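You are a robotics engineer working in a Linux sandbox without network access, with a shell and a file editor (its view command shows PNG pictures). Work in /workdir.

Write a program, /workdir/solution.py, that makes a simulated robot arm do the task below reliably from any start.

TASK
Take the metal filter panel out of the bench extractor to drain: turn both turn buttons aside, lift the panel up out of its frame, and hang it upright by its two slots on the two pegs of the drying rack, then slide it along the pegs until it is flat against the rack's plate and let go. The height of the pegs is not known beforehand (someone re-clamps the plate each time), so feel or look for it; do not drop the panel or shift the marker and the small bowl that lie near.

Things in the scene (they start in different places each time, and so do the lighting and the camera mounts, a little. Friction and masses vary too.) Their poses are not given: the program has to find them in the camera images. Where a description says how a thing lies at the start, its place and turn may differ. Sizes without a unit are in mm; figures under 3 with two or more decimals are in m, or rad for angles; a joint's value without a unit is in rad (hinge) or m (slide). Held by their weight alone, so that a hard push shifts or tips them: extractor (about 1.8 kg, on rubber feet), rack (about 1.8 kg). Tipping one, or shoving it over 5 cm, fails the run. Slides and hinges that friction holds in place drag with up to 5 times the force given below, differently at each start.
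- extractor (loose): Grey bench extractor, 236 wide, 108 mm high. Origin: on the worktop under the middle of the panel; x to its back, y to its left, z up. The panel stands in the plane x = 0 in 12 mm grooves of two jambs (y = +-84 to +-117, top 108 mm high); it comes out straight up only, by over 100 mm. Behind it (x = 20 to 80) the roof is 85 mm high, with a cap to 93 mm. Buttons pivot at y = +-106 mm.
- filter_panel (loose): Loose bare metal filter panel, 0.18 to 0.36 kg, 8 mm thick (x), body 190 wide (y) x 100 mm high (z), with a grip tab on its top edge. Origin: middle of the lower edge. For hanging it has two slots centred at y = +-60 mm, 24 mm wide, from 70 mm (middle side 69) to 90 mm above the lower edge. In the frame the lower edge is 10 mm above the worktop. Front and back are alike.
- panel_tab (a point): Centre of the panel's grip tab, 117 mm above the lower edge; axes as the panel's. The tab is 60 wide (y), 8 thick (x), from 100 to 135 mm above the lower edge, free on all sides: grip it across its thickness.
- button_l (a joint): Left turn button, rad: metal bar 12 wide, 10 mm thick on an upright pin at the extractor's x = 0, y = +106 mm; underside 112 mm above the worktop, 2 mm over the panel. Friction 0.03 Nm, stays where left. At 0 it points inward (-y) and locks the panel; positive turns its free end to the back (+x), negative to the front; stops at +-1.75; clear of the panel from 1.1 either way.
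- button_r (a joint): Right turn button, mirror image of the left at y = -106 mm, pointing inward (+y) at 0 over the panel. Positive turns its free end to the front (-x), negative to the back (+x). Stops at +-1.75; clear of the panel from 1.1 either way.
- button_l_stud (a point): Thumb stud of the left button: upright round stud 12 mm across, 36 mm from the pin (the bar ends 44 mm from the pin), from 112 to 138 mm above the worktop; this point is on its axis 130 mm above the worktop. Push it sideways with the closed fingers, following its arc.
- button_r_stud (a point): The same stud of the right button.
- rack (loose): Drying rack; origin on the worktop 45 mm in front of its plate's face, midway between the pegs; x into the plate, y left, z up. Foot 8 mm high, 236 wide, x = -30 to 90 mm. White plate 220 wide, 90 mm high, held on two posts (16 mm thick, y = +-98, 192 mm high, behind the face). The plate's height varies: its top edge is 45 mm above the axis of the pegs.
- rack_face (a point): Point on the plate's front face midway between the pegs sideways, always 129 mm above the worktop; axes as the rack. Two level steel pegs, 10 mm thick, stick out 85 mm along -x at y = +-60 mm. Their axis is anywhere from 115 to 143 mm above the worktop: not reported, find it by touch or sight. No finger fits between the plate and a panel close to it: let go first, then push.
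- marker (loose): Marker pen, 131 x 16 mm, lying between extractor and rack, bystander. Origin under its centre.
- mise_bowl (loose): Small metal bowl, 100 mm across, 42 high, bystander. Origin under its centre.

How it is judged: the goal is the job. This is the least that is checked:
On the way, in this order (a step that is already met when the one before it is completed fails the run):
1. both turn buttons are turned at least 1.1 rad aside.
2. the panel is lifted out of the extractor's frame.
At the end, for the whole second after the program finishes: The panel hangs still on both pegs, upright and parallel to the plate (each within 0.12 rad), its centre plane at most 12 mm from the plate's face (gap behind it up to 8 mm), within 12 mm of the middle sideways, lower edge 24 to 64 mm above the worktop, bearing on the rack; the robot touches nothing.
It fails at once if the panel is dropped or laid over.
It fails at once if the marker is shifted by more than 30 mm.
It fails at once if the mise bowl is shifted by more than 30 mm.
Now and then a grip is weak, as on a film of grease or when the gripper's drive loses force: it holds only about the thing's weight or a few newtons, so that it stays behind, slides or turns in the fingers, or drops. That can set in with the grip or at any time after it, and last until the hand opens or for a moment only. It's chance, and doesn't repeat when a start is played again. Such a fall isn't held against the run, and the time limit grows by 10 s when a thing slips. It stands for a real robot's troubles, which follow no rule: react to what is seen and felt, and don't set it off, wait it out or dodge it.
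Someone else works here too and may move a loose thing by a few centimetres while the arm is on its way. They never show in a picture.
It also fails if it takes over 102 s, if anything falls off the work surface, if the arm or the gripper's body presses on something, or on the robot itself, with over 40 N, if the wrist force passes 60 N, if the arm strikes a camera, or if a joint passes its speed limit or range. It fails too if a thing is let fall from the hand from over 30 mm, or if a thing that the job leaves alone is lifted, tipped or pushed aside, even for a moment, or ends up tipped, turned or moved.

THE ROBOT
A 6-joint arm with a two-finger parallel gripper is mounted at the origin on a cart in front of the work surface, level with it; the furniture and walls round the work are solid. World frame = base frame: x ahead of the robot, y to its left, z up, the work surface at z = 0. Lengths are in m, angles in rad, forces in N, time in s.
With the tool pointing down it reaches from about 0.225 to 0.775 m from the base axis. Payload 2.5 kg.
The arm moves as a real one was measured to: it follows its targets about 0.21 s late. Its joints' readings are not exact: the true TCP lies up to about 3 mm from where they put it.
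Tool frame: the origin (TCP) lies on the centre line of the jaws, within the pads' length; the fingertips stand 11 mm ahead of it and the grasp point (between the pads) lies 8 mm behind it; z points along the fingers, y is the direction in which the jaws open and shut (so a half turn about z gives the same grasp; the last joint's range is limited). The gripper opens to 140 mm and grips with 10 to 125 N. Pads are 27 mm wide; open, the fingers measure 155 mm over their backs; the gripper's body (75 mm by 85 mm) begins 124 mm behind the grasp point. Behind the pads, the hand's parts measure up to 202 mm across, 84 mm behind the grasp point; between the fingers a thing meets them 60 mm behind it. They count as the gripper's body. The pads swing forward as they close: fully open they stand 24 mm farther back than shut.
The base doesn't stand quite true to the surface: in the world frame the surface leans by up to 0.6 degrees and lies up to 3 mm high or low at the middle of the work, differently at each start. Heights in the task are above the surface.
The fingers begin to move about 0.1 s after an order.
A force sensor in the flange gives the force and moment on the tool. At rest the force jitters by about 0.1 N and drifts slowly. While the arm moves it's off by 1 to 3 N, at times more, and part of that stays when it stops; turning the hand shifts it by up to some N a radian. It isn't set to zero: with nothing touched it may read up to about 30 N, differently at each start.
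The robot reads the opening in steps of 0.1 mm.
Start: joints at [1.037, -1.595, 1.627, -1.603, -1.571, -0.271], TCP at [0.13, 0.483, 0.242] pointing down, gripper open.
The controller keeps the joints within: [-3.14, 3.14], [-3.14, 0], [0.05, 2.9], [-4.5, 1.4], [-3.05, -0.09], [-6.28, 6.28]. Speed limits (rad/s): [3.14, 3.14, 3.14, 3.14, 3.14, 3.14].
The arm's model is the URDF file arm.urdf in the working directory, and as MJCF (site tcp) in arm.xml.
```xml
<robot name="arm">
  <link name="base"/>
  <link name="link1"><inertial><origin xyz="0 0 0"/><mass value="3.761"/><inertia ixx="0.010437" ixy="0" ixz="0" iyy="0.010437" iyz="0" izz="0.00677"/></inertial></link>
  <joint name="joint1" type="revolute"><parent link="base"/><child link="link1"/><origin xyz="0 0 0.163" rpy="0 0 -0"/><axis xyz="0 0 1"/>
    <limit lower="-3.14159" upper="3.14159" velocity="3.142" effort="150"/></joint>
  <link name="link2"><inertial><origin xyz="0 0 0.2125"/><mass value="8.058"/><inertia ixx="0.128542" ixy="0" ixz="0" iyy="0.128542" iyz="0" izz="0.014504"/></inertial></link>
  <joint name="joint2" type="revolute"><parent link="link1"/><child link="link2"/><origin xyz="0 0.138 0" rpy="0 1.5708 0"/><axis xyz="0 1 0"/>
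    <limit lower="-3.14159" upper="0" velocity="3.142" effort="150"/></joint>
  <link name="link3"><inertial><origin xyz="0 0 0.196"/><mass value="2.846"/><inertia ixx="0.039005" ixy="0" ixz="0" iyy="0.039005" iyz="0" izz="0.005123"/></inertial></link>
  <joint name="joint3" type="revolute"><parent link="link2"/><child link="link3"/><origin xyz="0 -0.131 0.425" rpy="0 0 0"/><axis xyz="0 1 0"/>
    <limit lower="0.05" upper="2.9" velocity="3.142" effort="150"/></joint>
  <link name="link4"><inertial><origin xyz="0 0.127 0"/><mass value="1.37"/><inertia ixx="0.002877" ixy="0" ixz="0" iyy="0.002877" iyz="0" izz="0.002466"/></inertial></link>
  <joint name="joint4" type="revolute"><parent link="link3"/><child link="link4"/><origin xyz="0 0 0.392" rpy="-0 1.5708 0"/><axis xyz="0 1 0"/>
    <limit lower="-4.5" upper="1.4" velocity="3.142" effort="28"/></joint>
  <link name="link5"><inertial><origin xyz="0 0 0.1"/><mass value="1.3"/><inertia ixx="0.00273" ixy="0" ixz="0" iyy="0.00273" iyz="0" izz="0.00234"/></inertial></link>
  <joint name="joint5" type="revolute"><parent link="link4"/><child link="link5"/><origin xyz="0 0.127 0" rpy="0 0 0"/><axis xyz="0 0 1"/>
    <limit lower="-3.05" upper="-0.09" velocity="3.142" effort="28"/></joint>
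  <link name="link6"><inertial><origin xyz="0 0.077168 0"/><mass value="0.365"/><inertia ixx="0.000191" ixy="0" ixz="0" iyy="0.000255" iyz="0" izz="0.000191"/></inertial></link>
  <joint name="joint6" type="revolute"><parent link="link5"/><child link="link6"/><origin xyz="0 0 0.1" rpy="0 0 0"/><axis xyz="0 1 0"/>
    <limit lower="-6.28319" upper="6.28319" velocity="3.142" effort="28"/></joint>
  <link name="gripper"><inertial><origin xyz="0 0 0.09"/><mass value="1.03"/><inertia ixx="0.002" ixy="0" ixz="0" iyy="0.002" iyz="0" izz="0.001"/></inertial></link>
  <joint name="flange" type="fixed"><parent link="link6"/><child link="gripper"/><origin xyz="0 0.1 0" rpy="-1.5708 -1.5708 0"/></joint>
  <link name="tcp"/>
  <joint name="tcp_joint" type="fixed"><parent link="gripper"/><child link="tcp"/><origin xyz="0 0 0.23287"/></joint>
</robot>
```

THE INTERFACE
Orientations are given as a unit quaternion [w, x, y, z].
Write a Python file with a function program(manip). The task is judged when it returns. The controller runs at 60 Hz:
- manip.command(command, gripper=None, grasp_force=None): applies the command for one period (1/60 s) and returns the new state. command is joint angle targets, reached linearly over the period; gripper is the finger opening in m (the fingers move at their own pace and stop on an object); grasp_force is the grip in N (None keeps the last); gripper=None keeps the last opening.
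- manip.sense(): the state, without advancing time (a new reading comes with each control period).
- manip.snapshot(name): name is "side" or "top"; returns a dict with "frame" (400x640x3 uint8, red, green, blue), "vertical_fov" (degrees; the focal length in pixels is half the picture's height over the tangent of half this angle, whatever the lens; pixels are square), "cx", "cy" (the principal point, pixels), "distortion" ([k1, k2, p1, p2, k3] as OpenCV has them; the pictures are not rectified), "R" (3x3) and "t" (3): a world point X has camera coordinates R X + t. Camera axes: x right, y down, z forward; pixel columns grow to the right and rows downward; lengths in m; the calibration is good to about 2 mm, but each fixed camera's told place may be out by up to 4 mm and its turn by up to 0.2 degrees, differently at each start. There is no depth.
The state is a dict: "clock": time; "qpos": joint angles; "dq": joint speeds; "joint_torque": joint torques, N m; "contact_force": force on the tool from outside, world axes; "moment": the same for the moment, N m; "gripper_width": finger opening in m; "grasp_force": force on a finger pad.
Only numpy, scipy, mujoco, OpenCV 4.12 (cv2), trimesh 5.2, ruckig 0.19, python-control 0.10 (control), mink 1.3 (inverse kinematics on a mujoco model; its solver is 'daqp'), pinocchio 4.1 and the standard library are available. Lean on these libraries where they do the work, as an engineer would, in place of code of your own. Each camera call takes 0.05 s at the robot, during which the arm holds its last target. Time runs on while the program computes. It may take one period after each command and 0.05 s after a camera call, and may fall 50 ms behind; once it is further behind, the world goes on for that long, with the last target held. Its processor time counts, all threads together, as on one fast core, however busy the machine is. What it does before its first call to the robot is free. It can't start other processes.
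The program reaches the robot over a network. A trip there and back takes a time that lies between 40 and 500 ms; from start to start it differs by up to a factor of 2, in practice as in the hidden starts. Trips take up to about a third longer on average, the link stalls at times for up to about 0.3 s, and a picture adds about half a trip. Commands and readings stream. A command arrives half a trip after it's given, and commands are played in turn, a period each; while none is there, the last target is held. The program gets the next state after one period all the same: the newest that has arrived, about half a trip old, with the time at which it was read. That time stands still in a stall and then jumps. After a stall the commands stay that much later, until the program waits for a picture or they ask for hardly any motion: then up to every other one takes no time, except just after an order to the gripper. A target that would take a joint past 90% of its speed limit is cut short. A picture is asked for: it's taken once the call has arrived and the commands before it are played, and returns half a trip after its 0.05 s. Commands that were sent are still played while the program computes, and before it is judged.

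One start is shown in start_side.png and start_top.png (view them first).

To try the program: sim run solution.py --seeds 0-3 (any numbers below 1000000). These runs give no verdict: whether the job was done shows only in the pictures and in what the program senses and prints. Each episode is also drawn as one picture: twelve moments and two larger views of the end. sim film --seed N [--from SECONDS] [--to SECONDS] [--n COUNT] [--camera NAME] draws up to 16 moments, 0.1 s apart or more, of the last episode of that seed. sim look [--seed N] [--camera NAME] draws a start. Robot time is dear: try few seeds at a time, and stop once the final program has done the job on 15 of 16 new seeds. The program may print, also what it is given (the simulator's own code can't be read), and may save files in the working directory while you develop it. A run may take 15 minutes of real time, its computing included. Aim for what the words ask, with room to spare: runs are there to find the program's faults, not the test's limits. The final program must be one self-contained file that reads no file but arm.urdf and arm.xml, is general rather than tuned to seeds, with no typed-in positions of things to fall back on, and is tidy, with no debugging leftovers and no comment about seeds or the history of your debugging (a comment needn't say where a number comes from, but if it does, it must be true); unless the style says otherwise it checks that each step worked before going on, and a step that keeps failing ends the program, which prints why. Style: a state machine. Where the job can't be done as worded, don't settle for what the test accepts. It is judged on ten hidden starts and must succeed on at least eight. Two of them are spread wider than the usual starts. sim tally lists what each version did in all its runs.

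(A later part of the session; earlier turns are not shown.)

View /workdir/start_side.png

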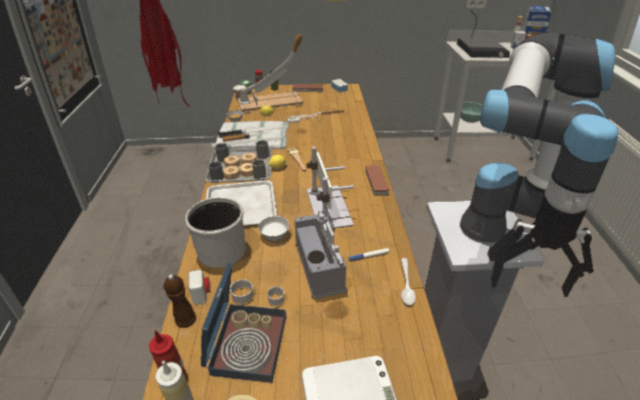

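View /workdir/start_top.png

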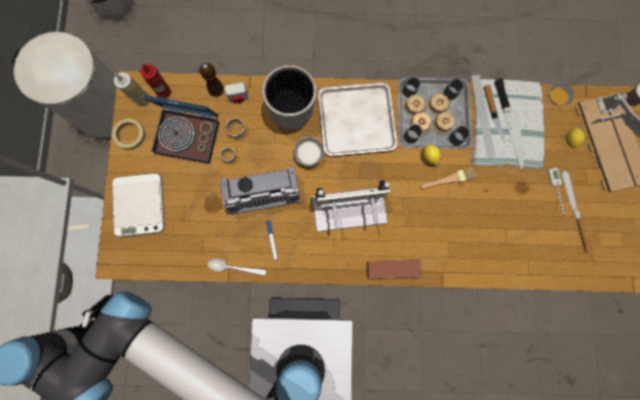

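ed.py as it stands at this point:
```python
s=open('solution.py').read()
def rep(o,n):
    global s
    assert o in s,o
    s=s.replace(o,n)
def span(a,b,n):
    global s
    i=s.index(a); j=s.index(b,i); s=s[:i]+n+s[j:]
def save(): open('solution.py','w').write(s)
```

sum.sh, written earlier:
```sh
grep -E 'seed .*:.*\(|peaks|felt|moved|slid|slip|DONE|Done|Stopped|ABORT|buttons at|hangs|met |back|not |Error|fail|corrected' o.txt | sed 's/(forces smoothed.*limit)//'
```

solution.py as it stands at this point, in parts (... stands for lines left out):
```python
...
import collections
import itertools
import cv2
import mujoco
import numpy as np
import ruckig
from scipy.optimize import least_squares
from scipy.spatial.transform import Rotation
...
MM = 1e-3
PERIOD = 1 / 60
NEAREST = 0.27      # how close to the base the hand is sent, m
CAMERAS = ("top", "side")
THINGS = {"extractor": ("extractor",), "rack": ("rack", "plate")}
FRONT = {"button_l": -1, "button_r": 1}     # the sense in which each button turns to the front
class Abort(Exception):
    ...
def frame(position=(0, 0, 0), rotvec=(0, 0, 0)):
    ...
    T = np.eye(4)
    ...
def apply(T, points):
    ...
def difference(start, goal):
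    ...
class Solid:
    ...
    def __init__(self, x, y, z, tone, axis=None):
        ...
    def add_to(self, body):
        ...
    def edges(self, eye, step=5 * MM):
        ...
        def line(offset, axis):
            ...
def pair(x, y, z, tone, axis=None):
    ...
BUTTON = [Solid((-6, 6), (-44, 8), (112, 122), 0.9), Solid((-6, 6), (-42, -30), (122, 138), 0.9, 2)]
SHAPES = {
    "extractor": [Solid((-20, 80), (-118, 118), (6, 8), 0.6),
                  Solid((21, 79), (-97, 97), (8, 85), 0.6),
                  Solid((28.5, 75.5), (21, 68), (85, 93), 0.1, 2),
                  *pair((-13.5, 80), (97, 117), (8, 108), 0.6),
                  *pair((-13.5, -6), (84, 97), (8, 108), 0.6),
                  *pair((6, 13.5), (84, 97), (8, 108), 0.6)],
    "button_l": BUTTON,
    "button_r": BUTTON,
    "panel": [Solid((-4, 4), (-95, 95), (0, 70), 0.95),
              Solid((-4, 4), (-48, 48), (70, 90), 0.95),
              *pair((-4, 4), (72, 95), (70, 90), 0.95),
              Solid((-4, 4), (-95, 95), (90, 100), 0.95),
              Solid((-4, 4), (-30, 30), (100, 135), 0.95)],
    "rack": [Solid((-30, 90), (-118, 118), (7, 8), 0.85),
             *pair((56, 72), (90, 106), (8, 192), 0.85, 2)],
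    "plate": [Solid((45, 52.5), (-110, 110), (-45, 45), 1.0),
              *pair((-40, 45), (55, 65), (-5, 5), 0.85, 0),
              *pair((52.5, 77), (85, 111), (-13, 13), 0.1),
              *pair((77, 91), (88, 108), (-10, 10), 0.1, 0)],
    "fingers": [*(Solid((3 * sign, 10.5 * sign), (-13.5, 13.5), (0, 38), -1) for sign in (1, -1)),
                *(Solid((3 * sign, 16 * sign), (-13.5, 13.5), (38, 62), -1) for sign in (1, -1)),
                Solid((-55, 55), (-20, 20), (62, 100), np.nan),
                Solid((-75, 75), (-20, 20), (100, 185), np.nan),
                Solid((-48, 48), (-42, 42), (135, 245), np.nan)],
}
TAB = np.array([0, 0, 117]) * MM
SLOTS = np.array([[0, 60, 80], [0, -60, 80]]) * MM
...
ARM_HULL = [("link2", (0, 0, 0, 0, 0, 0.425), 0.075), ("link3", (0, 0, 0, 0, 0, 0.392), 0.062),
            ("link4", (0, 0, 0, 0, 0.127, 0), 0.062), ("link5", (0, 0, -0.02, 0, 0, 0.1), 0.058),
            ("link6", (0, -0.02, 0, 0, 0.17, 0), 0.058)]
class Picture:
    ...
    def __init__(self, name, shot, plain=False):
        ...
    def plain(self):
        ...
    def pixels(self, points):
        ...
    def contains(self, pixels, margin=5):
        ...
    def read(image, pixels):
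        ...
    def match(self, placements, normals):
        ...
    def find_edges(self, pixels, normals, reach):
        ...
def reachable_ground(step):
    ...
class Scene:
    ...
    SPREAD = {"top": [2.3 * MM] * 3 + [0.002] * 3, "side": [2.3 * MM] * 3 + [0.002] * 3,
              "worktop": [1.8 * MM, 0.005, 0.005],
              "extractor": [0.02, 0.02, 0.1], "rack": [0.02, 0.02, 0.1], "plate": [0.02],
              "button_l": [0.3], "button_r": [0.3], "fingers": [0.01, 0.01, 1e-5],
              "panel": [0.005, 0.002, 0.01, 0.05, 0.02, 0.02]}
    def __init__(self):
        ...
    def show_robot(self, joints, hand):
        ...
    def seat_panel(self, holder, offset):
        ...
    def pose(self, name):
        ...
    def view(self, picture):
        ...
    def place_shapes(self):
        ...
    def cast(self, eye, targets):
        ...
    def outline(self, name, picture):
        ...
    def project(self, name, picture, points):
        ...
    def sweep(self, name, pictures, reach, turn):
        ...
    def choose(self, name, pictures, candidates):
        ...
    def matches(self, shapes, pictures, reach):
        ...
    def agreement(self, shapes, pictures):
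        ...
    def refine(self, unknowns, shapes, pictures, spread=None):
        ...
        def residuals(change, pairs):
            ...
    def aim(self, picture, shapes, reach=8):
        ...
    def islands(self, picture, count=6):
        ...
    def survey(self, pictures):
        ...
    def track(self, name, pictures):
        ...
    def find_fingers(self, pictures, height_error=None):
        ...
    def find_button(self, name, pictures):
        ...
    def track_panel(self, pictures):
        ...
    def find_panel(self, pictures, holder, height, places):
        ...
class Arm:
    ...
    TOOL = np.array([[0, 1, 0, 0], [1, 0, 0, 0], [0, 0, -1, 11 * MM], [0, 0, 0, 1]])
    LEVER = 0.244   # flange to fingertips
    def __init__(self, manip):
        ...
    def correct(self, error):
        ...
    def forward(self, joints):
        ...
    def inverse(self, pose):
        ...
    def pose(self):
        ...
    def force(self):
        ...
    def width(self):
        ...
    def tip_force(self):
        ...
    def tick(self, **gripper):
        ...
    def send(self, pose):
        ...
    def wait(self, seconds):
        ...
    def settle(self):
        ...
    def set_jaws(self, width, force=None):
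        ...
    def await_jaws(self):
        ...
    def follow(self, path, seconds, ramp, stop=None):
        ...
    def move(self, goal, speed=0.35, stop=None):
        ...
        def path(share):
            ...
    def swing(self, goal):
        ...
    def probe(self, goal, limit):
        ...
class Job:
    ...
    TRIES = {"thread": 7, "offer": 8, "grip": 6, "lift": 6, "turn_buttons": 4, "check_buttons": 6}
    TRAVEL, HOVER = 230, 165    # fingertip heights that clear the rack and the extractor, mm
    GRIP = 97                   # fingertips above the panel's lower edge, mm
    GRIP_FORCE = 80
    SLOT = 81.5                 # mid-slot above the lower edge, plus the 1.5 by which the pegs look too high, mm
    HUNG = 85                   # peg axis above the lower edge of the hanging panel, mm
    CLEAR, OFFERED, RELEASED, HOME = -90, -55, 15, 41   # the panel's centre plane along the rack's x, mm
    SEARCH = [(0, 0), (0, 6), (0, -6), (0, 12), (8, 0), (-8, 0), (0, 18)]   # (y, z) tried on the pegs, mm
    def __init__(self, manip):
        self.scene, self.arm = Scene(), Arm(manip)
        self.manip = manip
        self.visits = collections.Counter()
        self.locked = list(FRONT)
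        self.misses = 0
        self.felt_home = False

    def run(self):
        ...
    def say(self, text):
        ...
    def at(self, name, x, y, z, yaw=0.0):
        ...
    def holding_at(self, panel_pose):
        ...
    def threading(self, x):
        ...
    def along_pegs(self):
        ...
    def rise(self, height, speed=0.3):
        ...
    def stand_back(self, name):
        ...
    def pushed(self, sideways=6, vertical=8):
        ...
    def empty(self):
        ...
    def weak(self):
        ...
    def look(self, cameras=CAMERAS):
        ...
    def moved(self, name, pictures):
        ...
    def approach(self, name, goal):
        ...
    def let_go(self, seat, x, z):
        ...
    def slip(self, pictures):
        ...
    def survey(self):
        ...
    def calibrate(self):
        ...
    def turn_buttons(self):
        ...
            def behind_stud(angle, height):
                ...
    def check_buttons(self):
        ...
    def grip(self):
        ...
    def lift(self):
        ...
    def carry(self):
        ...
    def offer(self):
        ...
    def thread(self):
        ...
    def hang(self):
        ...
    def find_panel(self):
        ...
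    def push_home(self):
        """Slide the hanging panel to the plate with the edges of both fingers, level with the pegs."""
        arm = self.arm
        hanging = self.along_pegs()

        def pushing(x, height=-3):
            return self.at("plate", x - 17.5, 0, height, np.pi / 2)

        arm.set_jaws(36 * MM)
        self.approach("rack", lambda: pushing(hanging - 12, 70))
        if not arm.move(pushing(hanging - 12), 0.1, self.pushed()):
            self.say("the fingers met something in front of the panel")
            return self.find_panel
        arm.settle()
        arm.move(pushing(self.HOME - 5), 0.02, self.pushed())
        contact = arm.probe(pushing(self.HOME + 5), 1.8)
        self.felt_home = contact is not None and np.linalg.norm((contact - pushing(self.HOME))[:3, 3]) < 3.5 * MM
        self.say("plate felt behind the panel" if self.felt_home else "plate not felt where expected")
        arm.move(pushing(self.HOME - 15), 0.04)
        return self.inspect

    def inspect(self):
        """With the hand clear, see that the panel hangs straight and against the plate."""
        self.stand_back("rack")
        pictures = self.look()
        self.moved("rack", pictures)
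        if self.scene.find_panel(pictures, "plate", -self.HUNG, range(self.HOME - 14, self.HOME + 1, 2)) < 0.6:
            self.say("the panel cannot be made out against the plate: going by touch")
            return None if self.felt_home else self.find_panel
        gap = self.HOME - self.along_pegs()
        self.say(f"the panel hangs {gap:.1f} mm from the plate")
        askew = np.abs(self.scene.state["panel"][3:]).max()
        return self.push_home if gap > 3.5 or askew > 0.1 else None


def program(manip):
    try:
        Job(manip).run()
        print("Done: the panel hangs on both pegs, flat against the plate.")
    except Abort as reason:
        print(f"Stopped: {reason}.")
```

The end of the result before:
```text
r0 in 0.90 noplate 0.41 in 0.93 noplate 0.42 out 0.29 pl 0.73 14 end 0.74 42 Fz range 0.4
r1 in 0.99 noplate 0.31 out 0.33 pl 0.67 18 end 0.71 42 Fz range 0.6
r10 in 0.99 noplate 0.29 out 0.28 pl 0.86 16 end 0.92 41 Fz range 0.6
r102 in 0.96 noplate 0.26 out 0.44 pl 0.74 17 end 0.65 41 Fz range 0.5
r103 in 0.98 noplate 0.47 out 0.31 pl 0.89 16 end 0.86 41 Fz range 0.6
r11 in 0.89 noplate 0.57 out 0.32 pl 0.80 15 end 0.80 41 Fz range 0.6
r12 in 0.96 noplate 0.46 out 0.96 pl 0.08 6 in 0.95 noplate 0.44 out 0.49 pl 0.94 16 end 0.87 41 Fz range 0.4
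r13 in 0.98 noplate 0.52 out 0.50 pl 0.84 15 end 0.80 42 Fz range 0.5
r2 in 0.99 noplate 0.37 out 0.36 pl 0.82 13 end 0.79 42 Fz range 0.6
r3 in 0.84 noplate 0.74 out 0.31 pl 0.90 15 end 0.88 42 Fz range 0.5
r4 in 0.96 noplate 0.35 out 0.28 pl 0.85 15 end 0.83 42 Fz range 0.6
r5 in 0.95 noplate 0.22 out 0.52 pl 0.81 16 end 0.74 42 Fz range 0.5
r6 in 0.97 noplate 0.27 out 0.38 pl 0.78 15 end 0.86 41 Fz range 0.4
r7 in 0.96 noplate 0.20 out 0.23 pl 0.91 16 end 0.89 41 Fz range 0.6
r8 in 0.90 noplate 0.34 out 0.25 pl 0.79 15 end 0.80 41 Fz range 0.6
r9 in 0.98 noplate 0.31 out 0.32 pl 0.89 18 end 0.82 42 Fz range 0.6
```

```bash
cd /workdir; python3 - <<'E'
from ed import *
span("        self.felt_home = contact","    def inspect(",'''        arm.move(pushing(self.HOME - 15), 0.04)
        if contact is None:
            self.say("the panel was not felt to meet the plate")
            return self.find_panel
        self.felt_gap = (np.linalg.inv(pushing(self.HOME)) @ contact)[1, 3] / MM
        return self.inspect

''')
rep("self.felt_home = False","self.felt_gap = None")
span('''        if self.scene.find_panel(pictures, "plate", -self.HUNG, range(self.HOME - 14''',"\n\ndef program",'''        if self.scene.find_panel(pictures, "plate", -self.HUNG, range(self.HOME - 14, self.HOME + 1, 2)) > 0.6:
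            gap, askew = self.HOME - self.along_pegs(), np.abs(self.scene.state["panel"][3:]).max()
            self.say(f"gap behind the panel: {self.felt_gap:.1f} mm felt, {gap:.1f} mm seen; askew {askew:.2f} rad")
        else:
            gap, askew = self.felt_gap, 0
            self.say(f"gap behind the panel: {gap:.1f} mm felt; it cannot be made out against the plate")
        return self.push_home if gap > 3.5 or askew > 0.1 else None
''')
save()
E
rm fin.txt; for r in 200-203 204-207; do sim run solution.py --seeds $r > o.txt; cat o.txt >> fin.txt; sh sum.sh | grep -v corrected; grep picture o.txt; grep -q -E 'Stopped|Error' o.txt && break; done
```

```text
seed 200: ran (61.38 s, 3.48 s of it while the program computed)
  peaks : {'wrist_N': 10.97, 'joint_speed': 0.65}
     26.7 s  buttons at -1.54 and 1.61 rad
     44.7 s  pegs felt after 6.0 mm
     59.6 s  gap behind the panel: 0.6 mm felt, -0.1 mm seen; askew 0.02 rad
    Done: the panel hangs on both pegs, flat against the plate.
seed 201: ran (71.65 s, 3.77 s of it while the program computed)
  peaks : {'wrist_N': 11.09, 'joint_speed': 0.65}
     27.7 s  buttons at -1.40 and 1.54 rad
     32.3 s  the panel does not come up properly: putting it back
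     36.5 s  buttons at -1.47 and 1.54 rad
     54.4 s  pegs felt after 6.0 mm
     69.8 s  gap behind the panel: -0.6 mm felt, 0.3 mm seen; askew 0.02 rad
    Done: the panel hangs on both pegs, flat against the plate.
seed 202: ran (62.86 s, 3.39 s of it while the program computed)
  peaks : {'wrist_N': 9.96, 'joint_speed': 0.62}
     28.4 s  buttons at -1.54 and 1.61 rad
     46.1 s  pegs felt after 3.6 mm
     61.0 s  gap behind the panel: 1.0 mm felt, -0.1 mm seen; askew 0.02 rad
    Done: the panel hangs on both pegs, flat against the plate.
seed 203: ran (63.28 s, 3.58 s of it while the program computed)
  peaks : {'wrist_N': 11.86, 'joint_speed': 0.65}; upsets: ['rack was moved 23 mm at 39.3 s']
     27.8 s  buttons at -1.54 and 1.47 rad
     39.4 s  the rack has moved by 23 mm
     46.3 s  pegs felt after 6.0 mm
     61.4 s  gap behind the panel: -0.0 mm felt, -0.8 mm seen; askew 0.01 rad
    Done: the panel hangs on both pegs, flat against the plate.
seed 200 drawn, picture: /workdir/pics/film_45_200.png
seed 201 drawn, picture: /workdir/pics/film_45_201.png
seed 202 drawn, picture: /workdir/pics/film_45_202.png
seed 203 drawn, picture: /workdir/pics/film_45_203.png
seed 204: ran (61.99 s, 3.47 s of it while the program computed)
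  peaks : {'wrist_N': 10.1, 'joint_speed': 0.62}
     26.5 s  buttons at -1.40 and 1.40 rad
     44.9 s  pegs felt after 7.0 mm
     60.2 s  gap behind the panel: -0.1 mm felt, 0.2 mm seen; askew 0.01 rad
    Done: the panel hangs on both pegs, flat against the plate.
seed 205: ran (63.21 s, 3.85 s of it while the program computed)
  peaks : {'wrist_N': 12.22, 'joint_speed': 0.66}; upsets: ['rack was moved 21 mm at 38.7 s']
     27.8 s  buttons at -1.61 and 1.33 rad
     39.3 s  the rack has moved by 20 mm
     46.1 s  pegs felt after 6.3 mm
     61.4 s  gap behind the panel: -0.0 mm felt, -0.1 mm seen; askew 0.03 rad
    Done: the panel hangs on both pegs, flat against the plate.
seed 206: ran (62.25 s, 3.64 s of it while the program computed)
  peaks : {'wrist_N': 10.84, 'joint_speed': 0.65}; upsets: ['rack was moved 22 mm at 39.1 s']
     28.1 s  buttons at -1.40 and 1.54 rad
     39.6 s  the rack has moved by 22 mm
     46.0 s  pegs felt after 5.0 mm
     60.4 s  gap behind the panel: 1.2 mm felt, 0.5 mm seen; askew 0.02 rad
    Done: the panel hangs on both pegs, flat against the plate.
seed 207: ran (62.46 s, 3.76 s of it while the program computed)
  peaks : {'wrist_N': 10.36, 'joint_speed': 0.62}; upsets: ['rack was moved 16 mm at 23.7 s']
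     27.6 s  the rack has moved by 16 mm
     27.6 s  buttons at -1.61 and 1.68 rad
     45.8 s  pegs felt after 5.8 mm
     60.6 s  gap behind the panel: 0.8 mm felt, 1.3 mm seen; askew 0.01 rad
    Done: the panel hangs on both pegs, flat against the plate.
seed 204 drawn, picture: /workdir/pics/film_49_204.png
seed 205 drawn, picture: /workdir/pics/film_49_205.png
seed 206 drawn, picture: /workdir/pics/film_49_206.png
seed 207 drawn, picture: /workdir/pics/film_49_207.png
```

```bash
cd /workdir; for r in 208-211 212-215; do sim run solution.py --seeds $r > o.txt; cat o.txt >> fin.txt; sh sum.sh | grep -v corrected; grep -q -E 'Stopped|Error' o.txt && break; done
python3 - <<'E'
import re,cv2,numpy as np
ims=[]
for s,f in re.findall(r'seed (\d+) drawn, picture: (\S+)',open('fin.txt').read()):
    im=cv2.imread(f); a=np.hstack([im[820:1020,110:450],im[820:1020,820:980]]); cv2.putText(a,s,(3,190),0,.6,(0,0,0),2); ims.append(a)
cv2.imwrite('a.png',np.vstack([np.hstack(ims[i:i+4]) for i in range(0,len(ims),4)]))
E
sim tally | tail -6
```

View /workdir/a.png

```text
seed 208: ran (64.92 s, 3.52 s of it while the program computed)
  peaks : {'wrist_N': 9.88, 'joint_speed': 0.62}
     28.9 s  buttons at -1.61 and 1.33 rad
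     47.8 s  pegs felt after 5.6 mm
     62.9 s  gap behind the panel: 1.4 mm felt, 0.7 mm seen; askew 0.01 rad
    Done: the panel hangs on both pegs, flat against the plate.
seed 209: ran (63.99 s, 3.21 s of it while the program computed)
  peaks : {'wrist_N': 12.27, 'joint_speed': 0.61}
     28.6 s  buttons at -1.40 and 1.54 rad
     47.1 s  pegs felt after 5.5 mm
     62.0 s  gap behind the panel: 1.7 mm felt, 0.1 mm seen; askew 0.02 rad
    Done: the panel hangs on both pegs, flat against the plate.
seed 210: ran (64.94 s, 3.96 s of it while the program computed)
  peaks : {'wrist_N': 10.17, 'joint_speed': 0.56}; upsets: ['rack was moved 23 mm at 40.6 s']
     29.0 s  the extractor has moved by 3 mm
     29.0 s  buttons at -1.68 and 1.40 rad
     41.3 s  the rack has moved by 23 mm
     48.4 s  pegs felt after 6.7 mm
     63.0 s  gap behind the panel: 2.1 mm felt, -0.1 mm seen; askew 0.00 rad
    Done: the panel hangs on both pegs, flat against the plate.
seed 211: ran (65.17 s, 3.42 s of it while the program computed)
  peaks : {'wrist_N': 11.26, 'joint_speed': 0.64}; upsets: ['rack was moved 22 mm at 40.4 s']
     28.7 s  buttons at -1.54 and 1.33 rad
     41.0 s  the rack has moved by 23 mm
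     48.1 s  pegs felt after 6.0 mm
     63.2 s  gap behind the panel: 1.0 mm felt, 0.1 mm seen; askew 0.01 rad
    Done: the panel hangs on both pegs, flat against the plate.
seed 212: ran (64.73 s, 3.52 s of it while the program computed)
  peaks : {'wrist_N': 12.57, 'joint_speed': 0.5}
     28.8 s  buttons at -1.61 and 1.47 rad
     47.8 s  pegs felt after 6.2 mm
     62.8 s  gap behind the panel: 1.3 mm felt, 0.4 mm seen; askew 0.03 rad
    Done: the panel hangs on both pegs, flat against the plate.
seed 213: ran (63.17 s, 3.6 s of it while the program computed)
  peaks : {'wrist_N': 12.27, 'joint_speed': 0.6}
     28.2 s  buttons at -1.33 and 1.54 rad
     46.5 s  pegs felt after 6.9 mm
     61.3 s  gap behind the panel: 0.3 mm felt, 0.2 mm seen; askew 0.01 rad
    Done: the panel hangs on both pegs, flat against the plate.
seed 214: ran (62.28 s, 4.1 s of it while the program computed)
  peaks : {'wrist_N': 11.8, 'joint_speed': 0.64}; upsets: ['rack was moved 24 mm at 21.4 s']
     27.4 s  the extractor has moved by 5 mm
     27.4 s  the rack has moved by 24 mm
     27.4 s  buttons at -1.47 and 1.40 rad
     45.6 s  pegs felt after 5.3 mm
     60.5 s  gap behind the panel: 0.2 mm felt, 0.3 mm seen; askew 0.03 rad
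    Done: the panel hangs on both pegs, flat against the plate.
seed 215: ran (65.03 s, 3.7 s of it while the program computed)
  peaks : {'wrist_N': 11.7, 'joint_speed': 0.64}; upsets: ['rack was moved 25 mm at 40.7 s']
     29.5 s  buttons at -1.47 and 1.47 rad
     41.5 s  the rack has moved by 25 mm
     48.0 s  pegs felt after 4.9 mm
     63.1 s  gap behind the panel: 1.3 mm felt, -0.3 mm seen; askew 0.01 rad
    Done: the panel hangs on both pegs, flat against the plate.
version 5, dev.py: 6 runs, on seeds 2-7; peak wrist force 35 N, highest fall 0 mm, largest shift of a thing to be left alone 0 mm
version 6, dev.py: 6 runs, on seeds 8-13; peak wrist force 10 N, highest fall 0 mm, largest shift of a thing to be left alone 0 mm
version 7, inj.py: 2 runs, on seeds 4-5; peak wrist force 10 N, highest fall 8 mm, largest shift of a thing to be left alone 0 mm
version 8, solution.py: 8 runs, on seeds 100-107; peak wrist force 11 N, highest fall 0 mm, largest shift of a thing to be left alone 0 mm
version 9, dev.py: 2 runs, on seeds 102-103; peak wrist force 11 N, highest fall 0 mm, largest shift of a thing to be left alone 0 mm
version 10, solution.py as it stands: 16 runs, on seeds 200-215; peak wrist force 13 N, highest fall 0 mm, largest shift of a thing to be left alone 0 mm
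```

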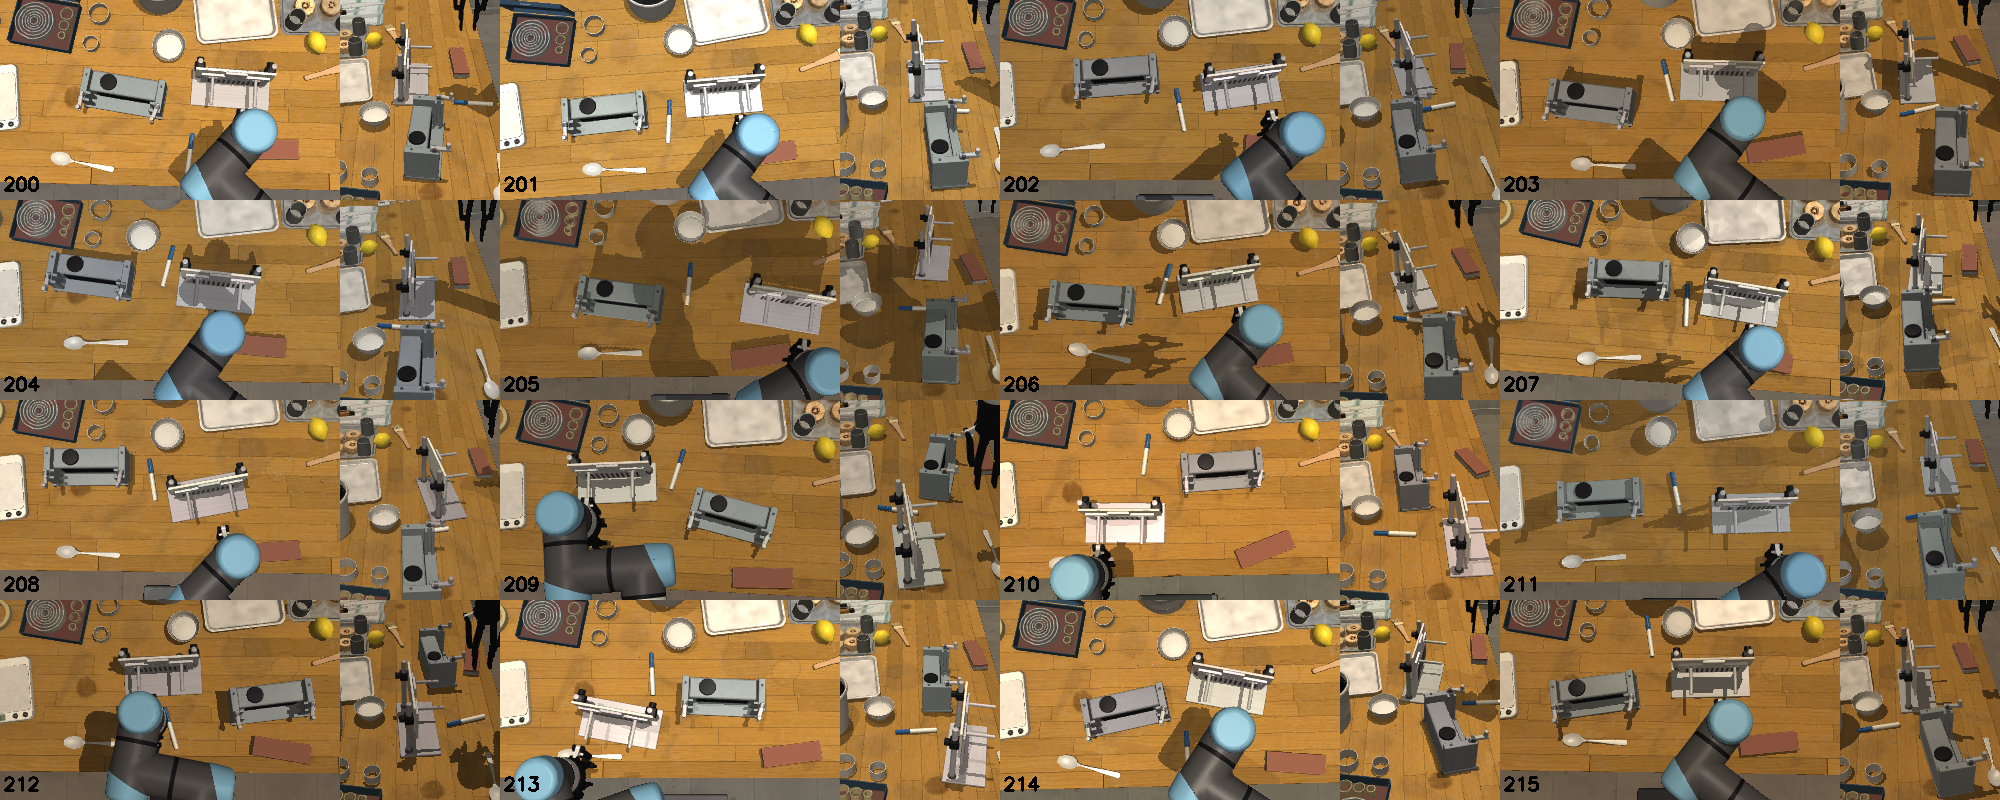

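```bash
cd /workdir; grep -n -i -E 'DBG|seed|pickle|open\(' solution.py; grep -n 'arm\.xml' solution.py; grep -c 'Done:' fin.txt; grep -c 'rack was moved' fin.txt; sim tally | tail -1
```

```text
220:        spec = mujoco.MjSpec.from_file("arm.xml")
491:        self.model = mujoco.MjModel.from_xml_path("arm.xml")
16
8
version 10, solution.py as it stands: 16 runs, on seeds 200-215; peak wrist force 13 N, highest fall 0 mm, largest shift of a thing to be left alone 0 mm
```

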